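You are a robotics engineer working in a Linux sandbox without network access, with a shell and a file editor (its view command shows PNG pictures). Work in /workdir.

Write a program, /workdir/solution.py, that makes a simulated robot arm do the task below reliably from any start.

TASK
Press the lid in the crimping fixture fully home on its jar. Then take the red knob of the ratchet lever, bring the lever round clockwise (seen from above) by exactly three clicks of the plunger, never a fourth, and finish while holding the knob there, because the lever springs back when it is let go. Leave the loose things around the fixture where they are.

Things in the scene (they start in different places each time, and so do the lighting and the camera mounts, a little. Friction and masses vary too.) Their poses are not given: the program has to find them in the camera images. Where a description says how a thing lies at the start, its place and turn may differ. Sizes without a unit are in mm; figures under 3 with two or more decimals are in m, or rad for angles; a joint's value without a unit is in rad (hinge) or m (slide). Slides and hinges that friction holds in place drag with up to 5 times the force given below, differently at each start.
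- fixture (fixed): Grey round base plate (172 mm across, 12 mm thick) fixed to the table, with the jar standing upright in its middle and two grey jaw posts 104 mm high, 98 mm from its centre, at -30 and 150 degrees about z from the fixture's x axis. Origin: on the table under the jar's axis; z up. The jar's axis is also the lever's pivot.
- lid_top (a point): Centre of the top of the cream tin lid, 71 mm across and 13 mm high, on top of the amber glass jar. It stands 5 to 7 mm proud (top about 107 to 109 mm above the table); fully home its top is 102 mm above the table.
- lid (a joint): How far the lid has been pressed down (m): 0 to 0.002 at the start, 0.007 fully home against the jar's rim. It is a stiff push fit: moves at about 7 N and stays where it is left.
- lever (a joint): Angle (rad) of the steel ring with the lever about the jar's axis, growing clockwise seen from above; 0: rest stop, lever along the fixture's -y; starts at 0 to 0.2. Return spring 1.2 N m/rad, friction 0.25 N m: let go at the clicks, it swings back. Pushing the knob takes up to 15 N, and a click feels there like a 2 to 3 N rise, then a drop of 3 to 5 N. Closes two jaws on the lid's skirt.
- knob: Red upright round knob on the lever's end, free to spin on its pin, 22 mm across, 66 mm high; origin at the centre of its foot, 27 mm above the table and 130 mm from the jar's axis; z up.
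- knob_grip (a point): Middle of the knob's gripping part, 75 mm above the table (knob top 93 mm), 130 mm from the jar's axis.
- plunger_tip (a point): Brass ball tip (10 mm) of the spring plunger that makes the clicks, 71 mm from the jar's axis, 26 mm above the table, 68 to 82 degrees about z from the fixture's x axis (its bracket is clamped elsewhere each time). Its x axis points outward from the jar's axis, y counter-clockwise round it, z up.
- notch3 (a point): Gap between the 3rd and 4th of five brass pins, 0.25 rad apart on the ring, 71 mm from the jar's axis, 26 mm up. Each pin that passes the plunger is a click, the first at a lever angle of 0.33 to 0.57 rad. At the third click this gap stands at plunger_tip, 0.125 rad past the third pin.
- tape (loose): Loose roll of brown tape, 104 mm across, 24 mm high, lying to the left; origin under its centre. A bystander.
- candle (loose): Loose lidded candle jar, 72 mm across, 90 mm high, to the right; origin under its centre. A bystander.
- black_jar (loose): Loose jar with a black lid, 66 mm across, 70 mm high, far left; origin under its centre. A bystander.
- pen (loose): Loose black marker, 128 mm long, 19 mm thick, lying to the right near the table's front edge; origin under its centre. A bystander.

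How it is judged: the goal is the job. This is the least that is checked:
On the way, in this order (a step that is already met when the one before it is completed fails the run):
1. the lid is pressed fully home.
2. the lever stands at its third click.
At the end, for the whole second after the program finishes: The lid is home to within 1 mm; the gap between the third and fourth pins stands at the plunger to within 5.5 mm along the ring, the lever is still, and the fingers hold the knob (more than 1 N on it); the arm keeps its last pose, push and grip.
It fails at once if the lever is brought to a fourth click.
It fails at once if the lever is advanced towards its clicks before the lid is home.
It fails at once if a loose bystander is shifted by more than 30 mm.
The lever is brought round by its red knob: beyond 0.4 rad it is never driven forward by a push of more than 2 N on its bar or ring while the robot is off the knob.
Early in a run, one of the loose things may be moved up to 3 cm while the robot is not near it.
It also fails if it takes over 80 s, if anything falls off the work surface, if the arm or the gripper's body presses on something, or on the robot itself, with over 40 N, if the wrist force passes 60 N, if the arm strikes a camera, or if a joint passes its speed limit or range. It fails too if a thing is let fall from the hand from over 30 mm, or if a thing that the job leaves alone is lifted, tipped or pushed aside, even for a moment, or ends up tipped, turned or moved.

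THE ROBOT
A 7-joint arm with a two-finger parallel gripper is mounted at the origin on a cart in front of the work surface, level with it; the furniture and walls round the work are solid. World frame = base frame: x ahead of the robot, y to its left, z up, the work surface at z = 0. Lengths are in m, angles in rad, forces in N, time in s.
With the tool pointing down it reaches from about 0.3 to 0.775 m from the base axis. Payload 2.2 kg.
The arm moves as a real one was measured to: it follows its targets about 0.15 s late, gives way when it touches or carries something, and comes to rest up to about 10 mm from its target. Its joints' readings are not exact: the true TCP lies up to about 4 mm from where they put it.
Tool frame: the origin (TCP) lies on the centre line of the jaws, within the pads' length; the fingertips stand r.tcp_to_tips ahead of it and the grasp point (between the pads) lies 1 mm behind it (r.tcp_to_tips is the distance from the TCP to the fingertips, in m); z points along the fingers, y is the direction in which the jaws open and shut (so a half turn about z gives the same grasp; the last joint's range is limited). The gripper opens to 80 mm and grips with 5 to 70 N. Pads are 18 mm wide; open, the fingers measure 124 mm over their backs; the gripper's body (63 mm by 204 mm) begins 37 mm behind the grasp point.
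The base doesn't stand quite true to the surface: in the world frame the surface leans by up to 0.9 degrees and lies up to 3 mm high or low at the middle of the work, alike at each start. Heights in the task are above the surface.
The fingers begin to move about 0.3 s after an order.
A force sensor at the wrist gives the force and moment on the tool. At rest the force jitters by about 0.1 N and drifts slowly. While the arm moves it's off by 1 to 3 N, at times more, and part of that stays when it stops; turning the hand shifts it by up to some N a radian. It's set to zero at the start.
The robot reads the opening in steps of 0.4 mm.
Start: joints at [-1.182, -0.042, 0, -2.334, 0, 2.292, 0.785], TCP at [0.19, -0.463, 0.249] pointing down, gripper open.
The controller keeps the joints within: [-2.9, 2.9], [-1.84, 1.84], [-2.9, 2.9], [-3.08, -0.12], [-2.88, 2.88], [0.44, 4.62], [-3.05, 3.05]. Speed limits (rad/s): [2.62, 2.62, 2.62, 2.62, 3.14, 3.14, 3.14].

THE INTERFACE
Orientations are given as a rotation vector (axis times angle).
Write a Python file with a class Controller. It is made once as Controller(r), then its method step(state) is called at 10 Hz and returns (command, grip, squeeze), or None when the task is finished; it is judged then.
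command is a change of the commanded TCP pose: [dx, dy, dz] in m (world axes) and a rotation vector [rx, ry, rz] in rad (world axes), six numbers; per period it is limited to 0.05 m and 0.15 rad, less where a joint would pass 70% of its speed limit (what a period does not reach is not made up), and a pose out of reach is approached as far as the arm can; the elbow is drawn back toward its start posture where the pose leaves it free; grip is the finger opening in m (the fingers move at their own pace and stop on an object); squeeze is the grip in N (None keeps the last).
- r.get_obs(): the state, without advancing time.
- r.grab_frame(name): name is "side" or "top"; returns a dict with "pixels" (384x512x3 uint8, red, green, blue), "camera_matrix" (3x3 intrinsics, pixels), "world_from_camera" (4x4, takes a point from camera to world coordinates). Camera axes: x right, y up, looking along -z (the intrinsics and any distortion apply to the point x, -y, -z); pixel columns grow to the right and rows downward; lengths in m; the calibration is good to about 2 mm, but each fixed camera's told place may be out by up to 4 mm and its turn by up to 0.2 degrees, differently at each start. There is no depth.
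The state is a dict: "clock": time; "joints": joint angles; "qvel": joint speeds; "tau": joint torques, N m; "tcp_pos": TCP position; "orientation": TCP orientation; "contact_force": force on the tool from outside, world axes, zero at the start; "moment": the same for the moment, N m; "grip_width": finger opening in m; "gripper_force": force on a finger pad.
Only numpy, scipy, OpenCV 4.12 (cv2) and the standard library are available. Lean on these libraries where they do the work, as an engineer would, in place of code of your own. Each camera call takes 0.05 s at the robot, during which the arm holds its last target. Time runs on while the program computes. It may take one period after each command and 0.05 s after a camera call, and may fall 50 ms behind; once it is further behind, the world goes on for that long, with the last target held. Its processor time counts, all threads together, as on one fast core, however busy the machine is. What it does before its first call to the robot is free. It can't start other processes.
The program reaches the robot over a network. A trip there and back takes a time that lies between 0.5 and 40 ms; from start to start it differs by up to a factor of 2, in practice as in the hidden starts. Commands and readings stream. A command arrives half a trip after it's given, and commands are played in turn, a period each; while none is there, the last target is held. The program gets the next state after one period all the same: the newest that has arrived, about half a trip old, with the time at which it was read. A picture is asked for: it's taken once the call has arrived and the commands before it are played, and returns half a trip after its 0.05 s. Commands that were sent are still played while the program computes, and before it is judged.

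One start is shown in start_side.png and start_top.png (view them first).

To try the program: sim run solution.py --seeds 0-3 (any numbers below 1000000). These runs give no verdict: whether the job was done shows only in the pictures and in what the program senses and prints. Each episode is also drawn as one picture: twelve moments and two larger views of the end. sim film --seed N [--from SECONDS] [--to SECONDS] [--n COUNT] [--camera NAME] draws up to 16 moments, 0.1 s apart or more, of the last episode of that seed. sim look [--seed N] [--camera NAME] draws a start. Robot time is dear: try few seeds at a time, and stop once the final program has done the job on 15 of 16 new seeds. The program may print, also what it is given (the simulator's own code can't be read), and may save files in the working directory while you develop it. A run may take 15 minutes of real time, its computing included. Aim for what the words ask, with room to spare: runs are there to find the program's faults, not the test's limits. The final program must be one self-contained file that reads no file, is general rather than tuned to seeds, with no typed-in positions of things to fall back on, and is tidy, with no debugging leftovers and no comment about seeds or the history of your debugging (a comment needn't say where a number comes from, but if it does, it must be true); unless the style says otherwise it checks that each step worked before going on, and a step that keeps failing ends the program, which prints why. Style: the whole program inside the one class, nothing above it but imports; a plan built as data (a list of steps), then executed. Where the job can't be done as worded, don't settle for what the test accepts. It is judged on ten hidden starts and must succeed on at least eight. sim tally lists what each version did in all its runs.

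View /workdir/start_side.png

View /workdir/start_top.png

```bash
cd /workdir; ls -la; sim --help; sim run --help; sim look --help; sim film --help; nproc; python3 -V
```

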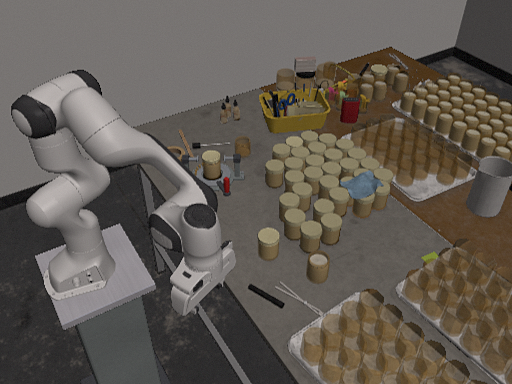

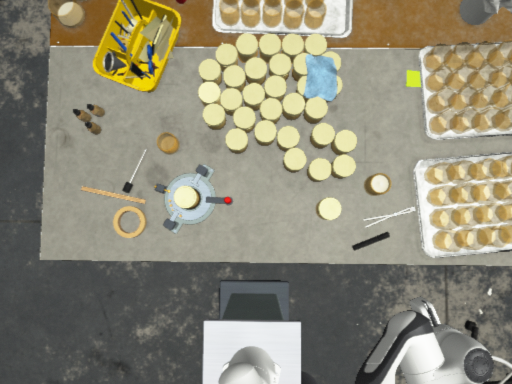

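```text
total 620
drwxr-xr-x  3 agent agent   4096 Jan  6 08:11 .
drwxr-xr-x 23 root  root    4096 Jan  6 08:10 ..
drwxr-xr-x  2 agent agent   4096 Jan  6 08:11 pics
-rw-r--r--  1 agent agent 326924 Jan  1  1970 start_side.png
-rw-r--r--  1 agent agent 294649 Jan  1  1970 start_top.png
usage: sim [-h] {run,look,film,tally} ...

positional arguments:
  {run,look,film,tally}

options:
  -h, --help            show this help message and exit
usage: sim run [-h] [--seeds SEEDS] [--film] program

positional arguments:
  program

options:
  -h, --help     show this help message and exit
  --seeds SEEDS
  --film
usage: sim look [-h] [--seed SEED] [--camera CAMERA]

options:
  -h, --help       show this help message and exit
  --seed SEED
  --camera CAMERA
usage: sim film [-h] [--seed SEED] [--from START] [--to STOP] [--n N]
                [--camera CAMERA]

options:
  -h, --help       show this help message and exit
  --seed SEED
  --from START
  --to STOP
  --n N
  --camera CAMERA
4
Python 3.13.15
```

```bash
cd /workdir; ls pics; python3 -c "
import cv2,numpy as np
a=cv2.imread('start_top.png');b=cv2.imread('start_side.png');print(a.shape)
A=cv2.resize(a[140:260,130:250],None,fx=7,fy=7,interpolation=cv2.INTER_CUBIC)
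B=cv2.resize(b[110:230,155:275],None,fx=7,fy=7,interpolation=cv2.INTER_CUBIC)
cv2.imwrite('z.png',np.hstack([A,B]))"; for s in 1 2 3; do sim look --seed $s; done; sim tally
```

View /workdir/z.png

```text
(384, 512, 3)
picture: /workdir/pics/look_1.png
picture: /workdir/pics/look_2.png
picture: /workdir/pics/look_3.png
no runs yet
```

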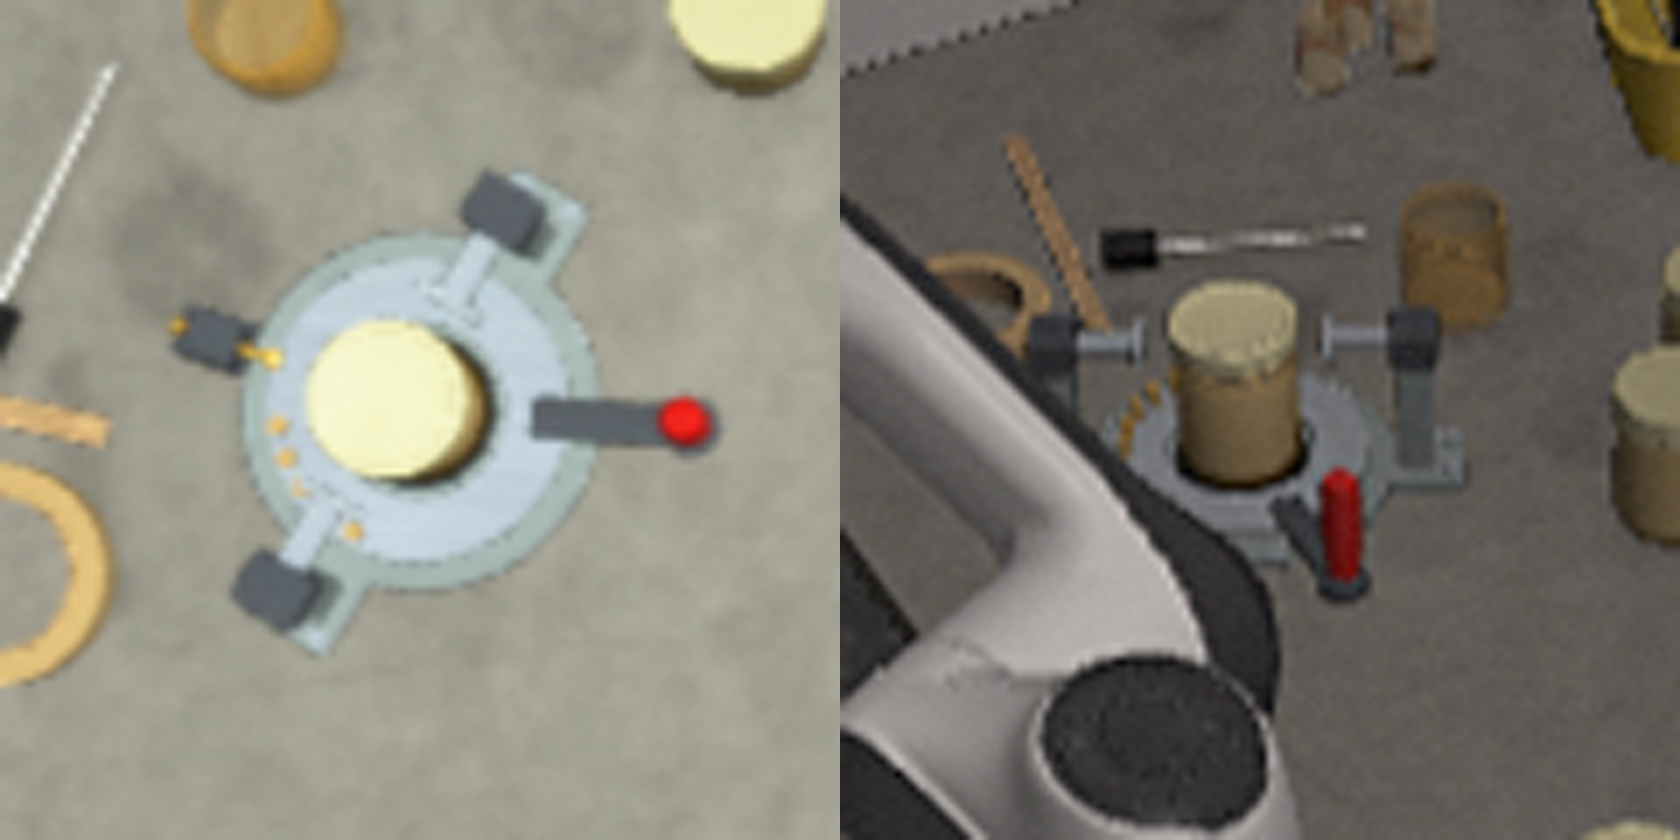

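View /workdir/pics/look_1.png

View /workdir/pics/look_2.png

View /workdir/pics/look_3.png

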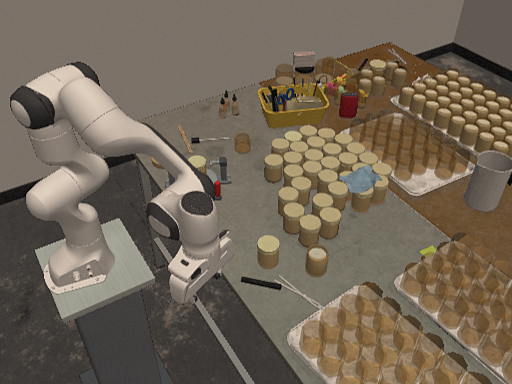

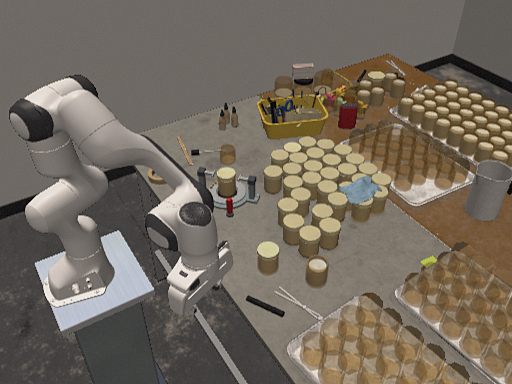

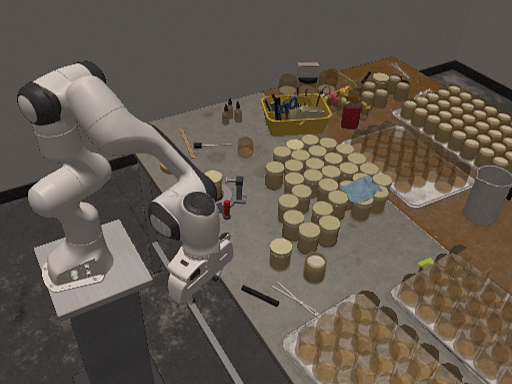

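```bash
cd /workdir; mkdir -p data; cat > cap.py <<'E'
import numpy as np, pickle, time, os
class Controller:
    def __init__(s,r):
        s.r=r
        d={n:[r.grab_frame(n) for _ in range(3 if n=='top' else 1)] for n in('top','side')}
        d['obs']=r.get_obs()
        k=len([f for f in os.listdir('/workdir/data') if f.startswith('cap')])
        name='/workdir/data/cap_%d.pkl'%time.time_ns()
        pickle.dump(d,open(name,'wb'))
        print(name,r.tcp_to_tips,d['obs'],{k:v for k,v in d['top'][0].items() if k!='pixels'},{k:v for k,v in d['side'][0].items() if k!='pixels'})
    def step(s,st): return None
E
sim run cap.py --seeds 0-7 | cut -c1-400 | head -120; ls data
```

```text
seed 0: ran (1.51 s)
  peaks (forces smoothed over 0.04 s; joint_speed as a share of its limit): {'wrist_N': 0.05, 'joint_speed': 0.0}
  printed:
    /workdir/data/cap_1799223105070672320.pkl 0.008 {'clock': 0.2083, 'joints': array([-1.18212021e+00, -4.26186853e-02,  9.97177998e-05, -2.33726664e+00,
            2.48440735e-06,  2.29225253e+00,  7.85398144e-01]), 'qvel': array([ 6.13808360e-04,  8.06616053e-04, -1.68989593e-03, -2.04459132e-04,
           -7.31738998e-05, -4.07350995e-04,  1.26082778e-04]), 'tau': array([-1.96695854e-02, -2.67479095e+01, -5.73378721e-02,  2.14611374e+01,
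            4.82207353e-01,  2.47999711e+00,  3.93227226e-02]), 'tcp_pos': array([ 0.18907644, -0.46158505,  0.24831806]), 'orientation': array([-2.60759954,  1.74975631,  0.00312524]), 'contact_force': array([-0.01700958,  0.03495491,  0.07155047]), 'moment': array([-0.00195266, -0.00354656,  0.00764467]), 'gripper_force': 0.0, 'grip_width': 0.080514} {'camera_matrix': array([[426.24126855,   0. 
           [  0.        , 426.24126855, 191.39691954],
           [  0.        ,   0.        ,   1.        ]]), 'world_from_camera': array([[ 0.00409457,  0.99806586, -0.06203041,  0.50988625],
           [-0.99995752,  0.00357431, -0.00849585,  0.00638267],
           [-0.00825771,  0.06206256,  0.9980381 ,  1.40487532],
           [ 0.        ,  0.        ,  0.        ,  1.        ]])} {'camera_matrix': array([[524.66705304,   0.        , 245.63167702],
           [  0.        , 524.66705304, 187.08360872],
           [  0.        ,   0.        ,   1.        ]]), 'world_from_camera': array([[ 0.85020881,  0.34932609, -0.39384802, -0.15735969],
           [-0.52580219,  0.52649471, -0.66808336, -1.24988479],
           [-0.02602005,  0.77509651,  0.63130686,  1.26626504],
           [ 0.        ,  0.        ,  0.        ,  1.        ]])}
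seed 1: ran (1.5 s)
  peaks (forces smoothed over 0.04 s; joint_speed as a share of its limit): {'wrist_N': 0.05, 'joint_speed': 0.0}
  printed:
    /workdir/data/cap_1799223104409890065.pkl 0.008 {'clock': 0.2, 'joints': array([-1.18209386e+00, -4.25880619e-02,  1.02074422e-04, -2.33726744e+00,
           -4.33715755e-06,  2.29225865e+00,  7.85410301e-01]), 'qvel': array([-0.00089101,  0.00199731, -0.00208513,  0.0020973 ,  0.002389  ,
            0.00107503,  0.00168737]), 'tau': array([-1.51560293e-02, -2.67447111e+01, -6.01039578e-02,  2.14587003e+01,
            4.79173911e-01,  2.47966665e+00,  3.98123128e-02]), 'tcp_pos': array([ 0.18908843, -0.46157838,  0.24830298]), 'orientation': array([-2.60760986,  1.74972341,  0.00316283]), 'contact_force': array([-0.11244444, -0.06970894, -0.17660662]), 'moment': array([ 0.00327634,  0.00238664, -0.00324848]), 'gripper_force': 0.0, 'grip_width': 0.080514} {'camera_matrix': array([[426.24126855,   0. 
           [  0.        , 426.24126855, 191.39691954],
           [  0.        ,   0.        ,   1.        ]]), 'world_from_camera': array([[-0.01937145,  0.99911732, -0.03727363,  0.51212461],
           [-0.99980841, -0.01946268, -0.00208632, -0.00503349],
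           [-0.00280993,  0.03722608,  0.99930292,  1.40185723],
           [ 0.        ,  0.        ,  0.        ,  1.        ]])} {'camera_matrix': array([[524.66705304,   0.        , 245.63167702],
           [  0.        , 524.66705304, 187.08360872],
           [  0.        ,   0.        ,   1.        ]]), 'world_from_camera': array([[ 0.85673377,  0.34520504, -0.38319802, -0.13974453],
           [-0.51550997,  0.55006693, -0.65702043, -1.24491353],
           [-0.0160222 ,  0.76043399,  0.64921756,  1.28920996],
           [ 0.        ,  0.        ,  0.        ,  1.        ]])}
seed 2: ran (1.51 s)
  peaks (forces smoothed over 0.04 s; joint_speed as a share of its limit): {'wrist_N': 0.05, 'joint_speed': 0.0}
  printed:
    /workdir/data/cap_1799223104454090561.pkl 0.008 {'clock': 0.2083, 'joints': array([-1.18210564e+00, -4.25956012e-02,  1.06832853e-04, -2.33725776e+00,
            4.95293786e-06,  2.29225646e+00,  7.85414322e-01]), 'qvel': array([-0.0009517 , -0.00128007,  0.00117851,  0.00061994, -0.00069494,
           -0.00166512,  0.00201154]), 'tau': array([-1.97548520e-02, -2.67491324e+01, -5.96935530e-02,  2.14627603e+01,
            4.80692622e-01,  2.48098847e+00,  4.04519415e-02]), 'tcp_pos': array([ 0.18908758, -0.46158314,  0.24831071]), 'orientation': array([-2.60759712,  1.74974738,  0.00313732]), 'contact_force': array([-0.00497346, -0.0300826 , -0.01388237]), 'moment': array([ 0.00438239,  0.00045555, -0.00189786]), 'gripper_force': 0.0, 'grip_width': 0.080514} {'camera_matrix': array([[426.24126855,   0. 
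           [  0.        , 426.24126855, 191.39691954],
           [  0.        ,   0.        ,   1.        ]]), 'world_from_camera': array([[-0.02913516,  0.99786084, -0.05852252,  0.4967461 ],
           [-0.99947692, -0.02990446, -0.01231271, -0.0118664 ],
           [-0.01403646,  0.05813318,  0.99821015,  1.42848466],
           [ 0.        ,  0.        ,  0.        ,  1.        ]])} {'camera_matrix': array([[524.66705304,   0.        , 245.63167702],
           [  0.        , 524.66705304, 187.08360872],
           [  0.        ,   0.        ,   1.        ]]), 'world_from_camera': array([[ 0.85759878,  0.33762991, -0.38798245, -0.13523926],
           [-0.51377835,  0.52779788, -0.67635879, -1.25114551],
           [-0.02358264,  0.77938145,  0.62610575,  1.28386363],
           [ 0.        ,  0.        ,  0.        ,  1.        ]])}
seed 3: ran (1.5 s)
  peaks (forces smoothed over 0.04 s; joint_speed as a share of its limit): {'wrist_N': 0.05, 'joint_speed': 0.0}
  printed:
    /workdir/data/cap_1799223104374687513.pkl 0.008 {'clock': 0.2, 'joints': array([-1.18208917e+00, -4.25899831e-02,  9.84851667e-05, -2.33726026e+00,
            1.93843563e-05,  2.29225548e+00,  7.85401984e-01]), 'qvel': array([ 6.01854672e-04, -2.69419690e-03, -1.37700965e-03,  5.72038228e-05,
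            1.50209943e-03,  1.11685577e-03,  2.20733958e-03]), 'tau': array([-1.75653887e-02, -2.67513448e+01, -5.70873414e-02,  2.14614066e+01,
            4.77761898e-01,  2.48213641e+00,  3.44592169e-02]), 'tcp_pos': array([ 0.18909206, -0.46157947,  0.24830674]), 'orientation': array([-2.60759476,  1.74972513,  0.00313938]), 'contact_force': array([ 0.03591322, -0.1771864 ,  0.0934395 ]), 'moment': array([ 0.00317719, -0.00091611, -0.00139367]), 'gripper_force': 0.0, 'grip_width': 0.080514} {'camera_matrix': array([[426.24126855,   0. 
           [  0.        , 426.24126855, 191.39691954],
           [  0.        ,   0.        ,   1.        ]]), 'world_from_camera': array([[-0.01262745,  0.99889965, -0.04516671,  0.512211  ],
           [-0.99982013, -0.01325257, -0.01356782, -0.01237036],
           [-0.01415147,  0.04498726,  0.99888732,  1.42375848],
           [ 0.        ,  0.        ,  0.        ,  1.        ]])} {'camera_matrix': array([[524.66705304,   0.        , 245.63167702],
           [  0.        , 524.66705304, 187.08360872],
           [  0.        ,   0.        ,   1.        ]]), 'world_from_camera': array([[ 0.86719502,  0.30537703, -0.39334168, -0.15764689],
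           [-0.49773923,  0.55553421, -0.66606111, -1.25445922],
           [ 0.015115  ,  0.77338646,  0.63375462,  1.28026423],
           [ 0.        ,  0.        ,  0.        ,  1.        ]])}
seed 4: ran (1.51 s)
  peaks (forces smoothed over 0.04 s; joint_speed as a share of its limit): {'wrist_N': 0.05, 'joint_speed': 0.0}
  printed:
    /workdir/data/cap_1799223108959435424.pkl 0.008 {'clock': 0.2083, 'joints': array([-1.18210838e+00, -4.25876183e-02,  9.38408408e-05, -2.33727667e+00,
           -4.01898207e-06,  2.29224529e+00,  7.85417668e-01]), 'qvel': array([-0.00072975,  0.00153629,  0.00346657, -0.00168832,  0.00139596,
            0.00159314, -0.00173012]), 'tau': array([-1.72223465e-02, -2.67489963e+01, -5.75917194e-02,  2.14533926e+01,
            4.81236996e-01,  2.47415810e+00,  3.17928262e-02]), 'tcp_pos': array([ 0.18907549, -0.46157656,  0.24829762]), 'orientation': array([-2.60757223,  1.74975549,  0.00319232]), 'contact_force': array([0.15048415, 0.2740911 , 0.06081761]), 'moment': array([-0.00342345,  0.00306287, -0.00396262]), 'gripper_force': 0.0, 'grip_width': 0.080514} {'camera_matrix': array([[426.24126855,   0.    
           [  0.        , 426.24126855, 191.39691954],
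           [  0.        ,   0.        ,   1.        ]]), 'world_from_camera': array([[-0.03109441,  0.99738048, -0.06530934,  0.51358875],
           [-0.99950722, -0.03130858, -0.00225822, -0.00551933],
           [-0.00429704,  0.06520694,  0.99786251,  1.39924724],
           [ 0.        ,  0.        ,  0.        ,  1.        ]])} {'camera_matrix': array([[524.66705304,   0.        , 245.63167702],
           [  0.        , 524.66705304, 187.08360872],
           [  0.        ,   0.        ,   1.        ]]), 'world_from_camera': array([[ 0.8604812 ,  0.3184866 , -0.39766619, -0.14968259],
           [-0.50939527,  0.55222871, -0.65996963, -1.24295443],
           [ 0.0094112 ,  0.77046073,  0.63741799,  1.2903337 ],
           [ 0.        ,  0.        ,  0.        ,  1.        ]])}
seed 5: ran (1.5 s)
  peaks (forces smoothed over 0.04 s; joint_speed as a share of its limit): {'wrist_N': 0.05, 'joint_speed': 0.0}
  printed:
    /workdir/data/cap_1799223108980157655.pkl 0.008 {'clock': 0.2, 'joints': array([-1.18210661e+00, -4.26166313e-02,  8.99797345e-05, -2.33726490e+00,
           -4.89684775e-06,  2.29222770e+00,  7.85390275e-01]), 'qvel': array([ 0.00077081, -0.00045742,  0.00235349, -0.00275627, -0.00127762,
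           -0.00109856,  0.00191175]), 'tau': array([-1.61024690e-02, -2.67484343e+01, -5.10321840e-02,  2.14636390e+01,
            4.80077052e-01,  2.47832195e+00,  4.31854998e-02]), 'tcp_pos': array([ 0.18907577, -0.46158021,  0.24831561]), 'orientation': array([-2.60760594,  1.74972918,  0.0031625 ]), 'contact_force': array([-0.08889201, -0.10821921,  0.20063923]), 'moment': array([ 0.00593058, -0.00118078, -0.00137289]), 'gripper_force': 0.0, 'grip_width': 0.080514} {'camera_matrix': array([[426.24126855,   0. 
           [  0.        , 426.24126855, 191.39691954],
           [  0.        ,   0.        ,   1.        ]]), 'world_from_camera': array([[-0.01895905,  0.99727404, -0.07130953,  0.48646783],
           [-0.99979216, -0.01944493, -0.00612557, -0.0058982 ],
           [-0.00749548,  0.07117857,  0.99743543,  1.43016165],
           [ 0.        ,  0.        ,  0.        ,  1.        ]])} {'camera_matrix': array([[524.66705304,   0.        , 245.63167702],
           [  0.        , 524.66705304, 187.08360872],
           [  0.        ,   0.        ,   1.        ]]), 'world_from_camera': array([[ 0.86575543,  0.33258232, -0.37397398, -0.12674646],
           [-0.49982855,  0.53685571, -0.67967446, -1.25392176],
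           [-0.02527765,  0.77535472,  0.63101988,  1.2728347 ],
           [ 0.        ,  0.        ,  0.        ,  1.        ]])}
seed 6: ran (1.51 s)
  peaks (forces smoothed over 0.04 s; joint_speed as a share of its limit): {'wrist_N': 0.05, 'joint_speed': 0.0}
  printed:
    /workdir/data/cap_1799223109055291047.pkl 0.008 {'clock': 0.2083, 'joints': array([-1.18209392e+00, -4.26057640e-02,  1.08196146e-04, -2.33727734e+00,
            3.53174444e-06,  2.29225480e+00,  7.85402056e-01]), 'qvel': array([ 0.00032395,  0.00088312,  0.00091651, -0.00173982, -0.00028157,
           -0.00120937, -0.00270003]), 'tau': array([-3.56675251e-03, -2.67412384e+01, -5.65087073e-02,  2.14552249e+01,
            4.78514957e-01,  2.48091283e+00,  3.87269445e-02]), 'tcp_pos': array([ 0.18909068, -0.46157387,  0.24830721]), 'orientation': array([-2.60761576,  1.74971017,  0.00315274]), 'contact_force': array([0.14810552, 0.13111471, 0.21480331]), 'moment': array([-0.00275789,  0.00520888,  0.00014856]), 'gripper_force': 0.0, 'grip_width': 0.080514} {'camera_matrix': array([[426.24126855,   0.    
           [  0.        , 426.24126855, 191.39691954],
           [  0.        ,   0.        ,   1.        ]]), 'world_from_camera': array([[ 0.02400296,  0.99813359, -0.05615336,  0.49522479],
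           [-0.99961254,  0.02317083, -0.01542356, -0.02428255],
           [-0.01409365,  0.05650182,  0.99830302,  1.42572878],
           [ 0.        ,  0.        ,  0.        ,  1.        ]])} {'camera_matrix': array([[524.66705304,   0.        , 245.63167702],
           [  0.        , 524.66705304, 187.08360872],
           [  0.        ,   0.        ,   1.        ]]), 'world_from_camera': array([[ 0.86370255,  0.32132076, -0.38829226, -0.15381238],
           [-0.50398318,  0.54398497, -0.67088099, -1.25782614],
           [-0.00434283,  0.77513439,  0.63178147,  1.28999646],
           [ 0.        ,  0.        ,  0.        ,  1.        ]])}
seed 7: ran (1.5 s)
cap_1799223104374687513.pkl
cap_1799223104409890065.pkl
cap_1799223104454090561.pkl
cap_1799223105070672320.pkl
cap_1799223108959435424.pkl
cap_1799223108980157655.pkl
cap_1799223109055291047.pkl
cap_1799223109615294262.pkl
```

```bash
cd /workdir; i=0; for p in 5070672320 4409890065 4454090561 4374687513 8959435424 8980157655 9055291047 9615294262; do mv data/cap_179922310$p.pkl data/s$i.pkl; i=$((i+1)); done
cat > view.py <<'E'
import pickle,numpy as np,cv2
T=[];F=[]
for i in range(8):
    d=pickle.load(open(f'data/s{i}.pkl','rb'))
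    fr=d['top'][0]
    if i==0: print(fr.keys(),fr['camera_matrix'], np.std(fr['pixels'].astype(float)-d['top'][1]['pixels']))
    im=fr['pixels'][:,:,::-1]
    F.append(im)
    T.append(cv2.resize(im[125:275,115:285],None,fx=3,fy=3,interpolation=cv2.INTER_CUBIC))
cv2.imwrite('z.png',np.vstack([np.hstack(T[:4]),np.hstack(T[4:])]))
cv2.imwrite('z2.png',np.vstack([np.hstack(F[:4]),np.hstack(F[4:])]))
E
python3 view.py
```

View /workdir/z.png

View /workdir/z2.png

```text
dict_keys(['pixels', 'camera_matrix', 'world_from_camera']) [[426.24126855   0.         252.27782073]
 [  0.         426.24126855 191.39691954]
 [  0.           0.           1.        ]] 1.2029368309090163
```

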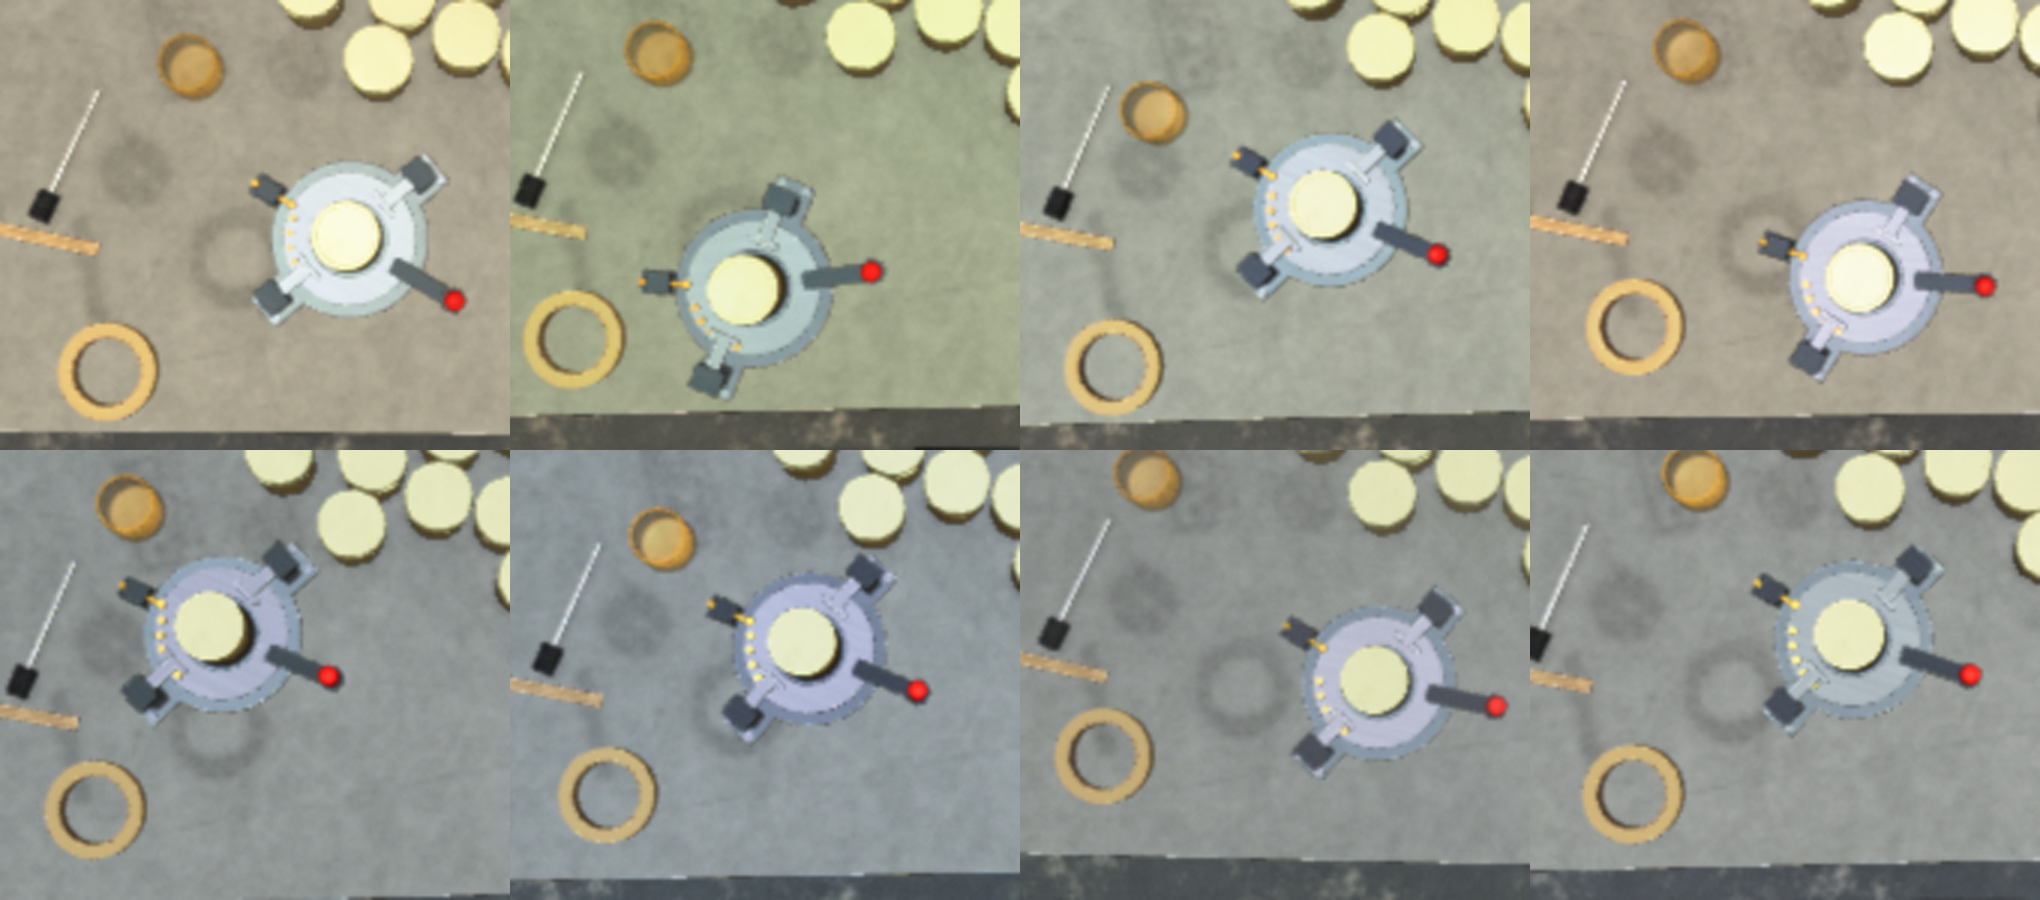

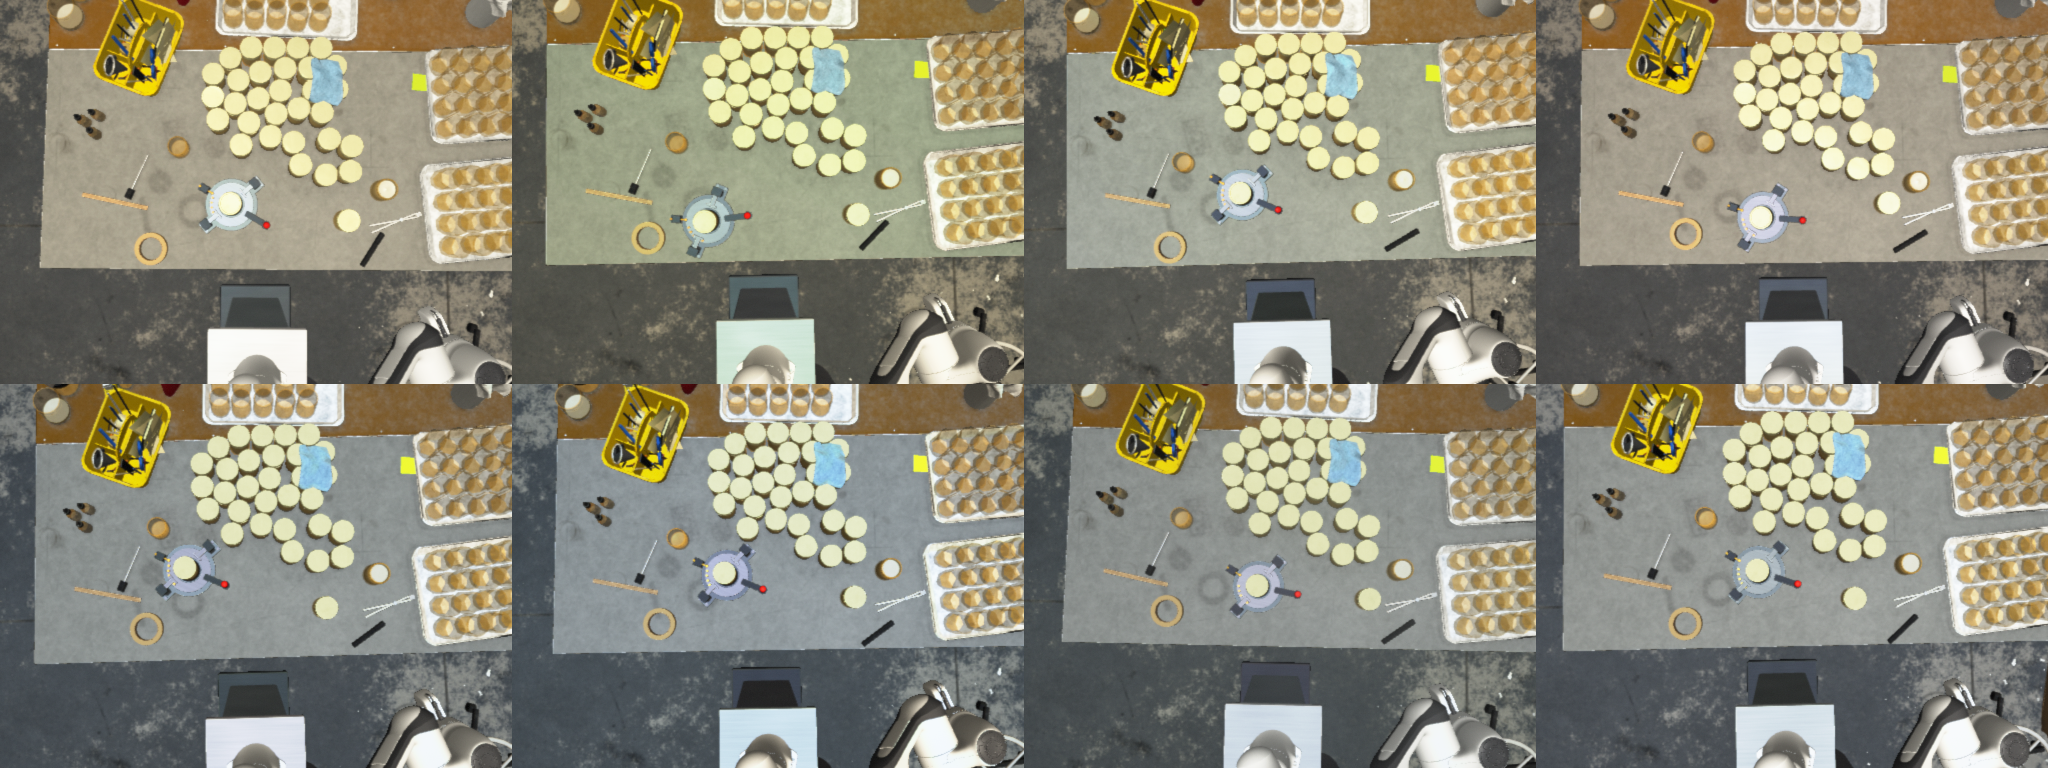

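```bash
cd /workdir; cat > vis.py <<'E'
import pickle,numpy as np,cv2
def proj(fr,P):
    T=fr['world_from_camera'];K=fr['camera_matrix']
    c=(P-T[:3,3])@T[:3,:3]*[1,-1,-1]
    return (c@K.T)[...,:2]/c[...,2:]
def back(fr,uv,z):
    T=fr['world_from_camera'];K=fr['camera_matrix']
    d=T[:3,:3]@(np.linalg.solve(K,[*uv,1])*[1,-1,-1]);return T[:3,3]+d*(z-T[2,3])/d[2]
rows=[];crops=[]
for i in range(8):
    d=pickle.load(open(f'data/s{i}.pkl','rb'));fr=d['top'][0]
    im=np.mean([f['pixels'] for f in d['top']],0).astype(np.float32)
    R,G,B=im.transpose(2,0,1)
    red=(R>1.8*np.maximum(G,B))&(R>70)
    n,l,st,ce=cv2.connectedComponentsWithStats(red.astype(np.uint8))
    ks=[(back(fr,ce[j],.065),st[j,4]) for j in range(1,n) if st[j,4]>15]
    cream=(np.minimum(R,G)>170)&(np.minimum(R,G)-B>20)
    n,l,st,ce=cv2.connectedComponentsWithStats(cream.astype(np.uint8))
    ls=[(back(fr,ce[j],.108),st[j,4],ce[j]) for j in range(1,n) if 300<st[j,4]<600]
    e,k,L=min(((abs(np.linalg.norm((k[0]-L[0])[:2])-.13),k,L) for k in ks for L in ls),key=lambda t:t[0])
    c=L[0];v=k[0]-c;a=np.arctan2(v[1],v[0])
    u,w=np.round(L[2]).astype(int)
    print(i,len(ks),c.round(4),k[0].round(4),k[1],L[1],np.linalg.norm(v[:2]).round(4),round(a,3),im[w,u].round(),im[w+17,u].round())
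    A=a+np.arange(2.3,4.9,.004);r=np.arange(.05,.135,.0004)
    P=np.stack([c[0]+r[:,None]*np.cos(A),c[1]+r[:,None]*np.sin(A),np.full((len(r),len(A)),.028)],-1)
    uv=proj(fr,P).astype(np.float32)
    p=cv2.remap(im,uv[...,0],uv[...,1],cv2.INTER_CUBIC)
    y=np.clip((p[...,0]-p[...,2])*2+60,0,255)
    p=np.clip(p[...,::-1],0,255).astype(np.uint8);y=cv2.cvtColor(y.astype(np.uint8),cv2.COLOR_GRAY2BGR)
    for j in range(5):
        cv2.circle(y,(int((3.33+.25*j-2.3)/.004),int(.021/.0004)),2,(0,0,255),-1)
    rows.append(np.hstack([p,y]))
    if i<4: crops.append(cv2.resize(im[w-40:w+40,u-45:u+55,::-1].astype(np.uint8),None,fx=9,fy=9,interpolation=cv2.INTER_NEAREST))
cv2.imwrite('z.png',np.vstack(rows));cv2.imwrite('z2.png',np.vstack([np.hstack(crops[:2]),np.hstack(crops[2:])]))
E
python3 vis.py
```

View /workdir/z.png

View /workdir/z2.png

```text
0 2 [0.5548 0.0866 0.108 ] [ 0.4884 -0.0254  0.065 ] 40 428 0.1302 -2.106 [251. 251. 225.] [226. 233. 238.]
1 1 [0.4736 0.1822 0.108 ] [0.4888 0.0539 0.065 ] 40 435 0.1292 -1.453 [241. 245. 199.] [177. 198. 193.]
2 2 [0.5739 0.1194 0.108 ] [0.5189 0.0025 0.065 ] 33 398 0.1292 -2.011 [244. 245. 211.] [207. 218. 228.]
3 2 [0.4934 0.0928 0.108 ] [ 0.4823 -0.0366  0.065 ] 38 410 0.1299 -1.657 [250. 250. 228.] [213. 213. 229.]
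4 2 [0.6295 0.2031 0.108 ] [0.577  0.0865 0.065 ] 43 404 0.1278 -1.994 [230. 232. 191.] [178. 185. 209.]
5 2 [0.5927 0.1276 0.108 ] [0.5415 0.01   0.065 ] 38 384 0.1282 -1.981 [231. 235. 201.] [180. 188. 218.]
6 1 [0.5379 0.0563 0.108 ] [ 0.5143 -0.0712  0.065 ] 37 398 0.1296 -1.754 [227. 228. 186.] [188. 191. 210.]
7 1 [0.5829 0.0762 0.108 ] [ 0.5416 -0.0464  0.065 ] 40 426 0.1294 -1.896 [235. 235. 194.] [171. 182. 189.]
```

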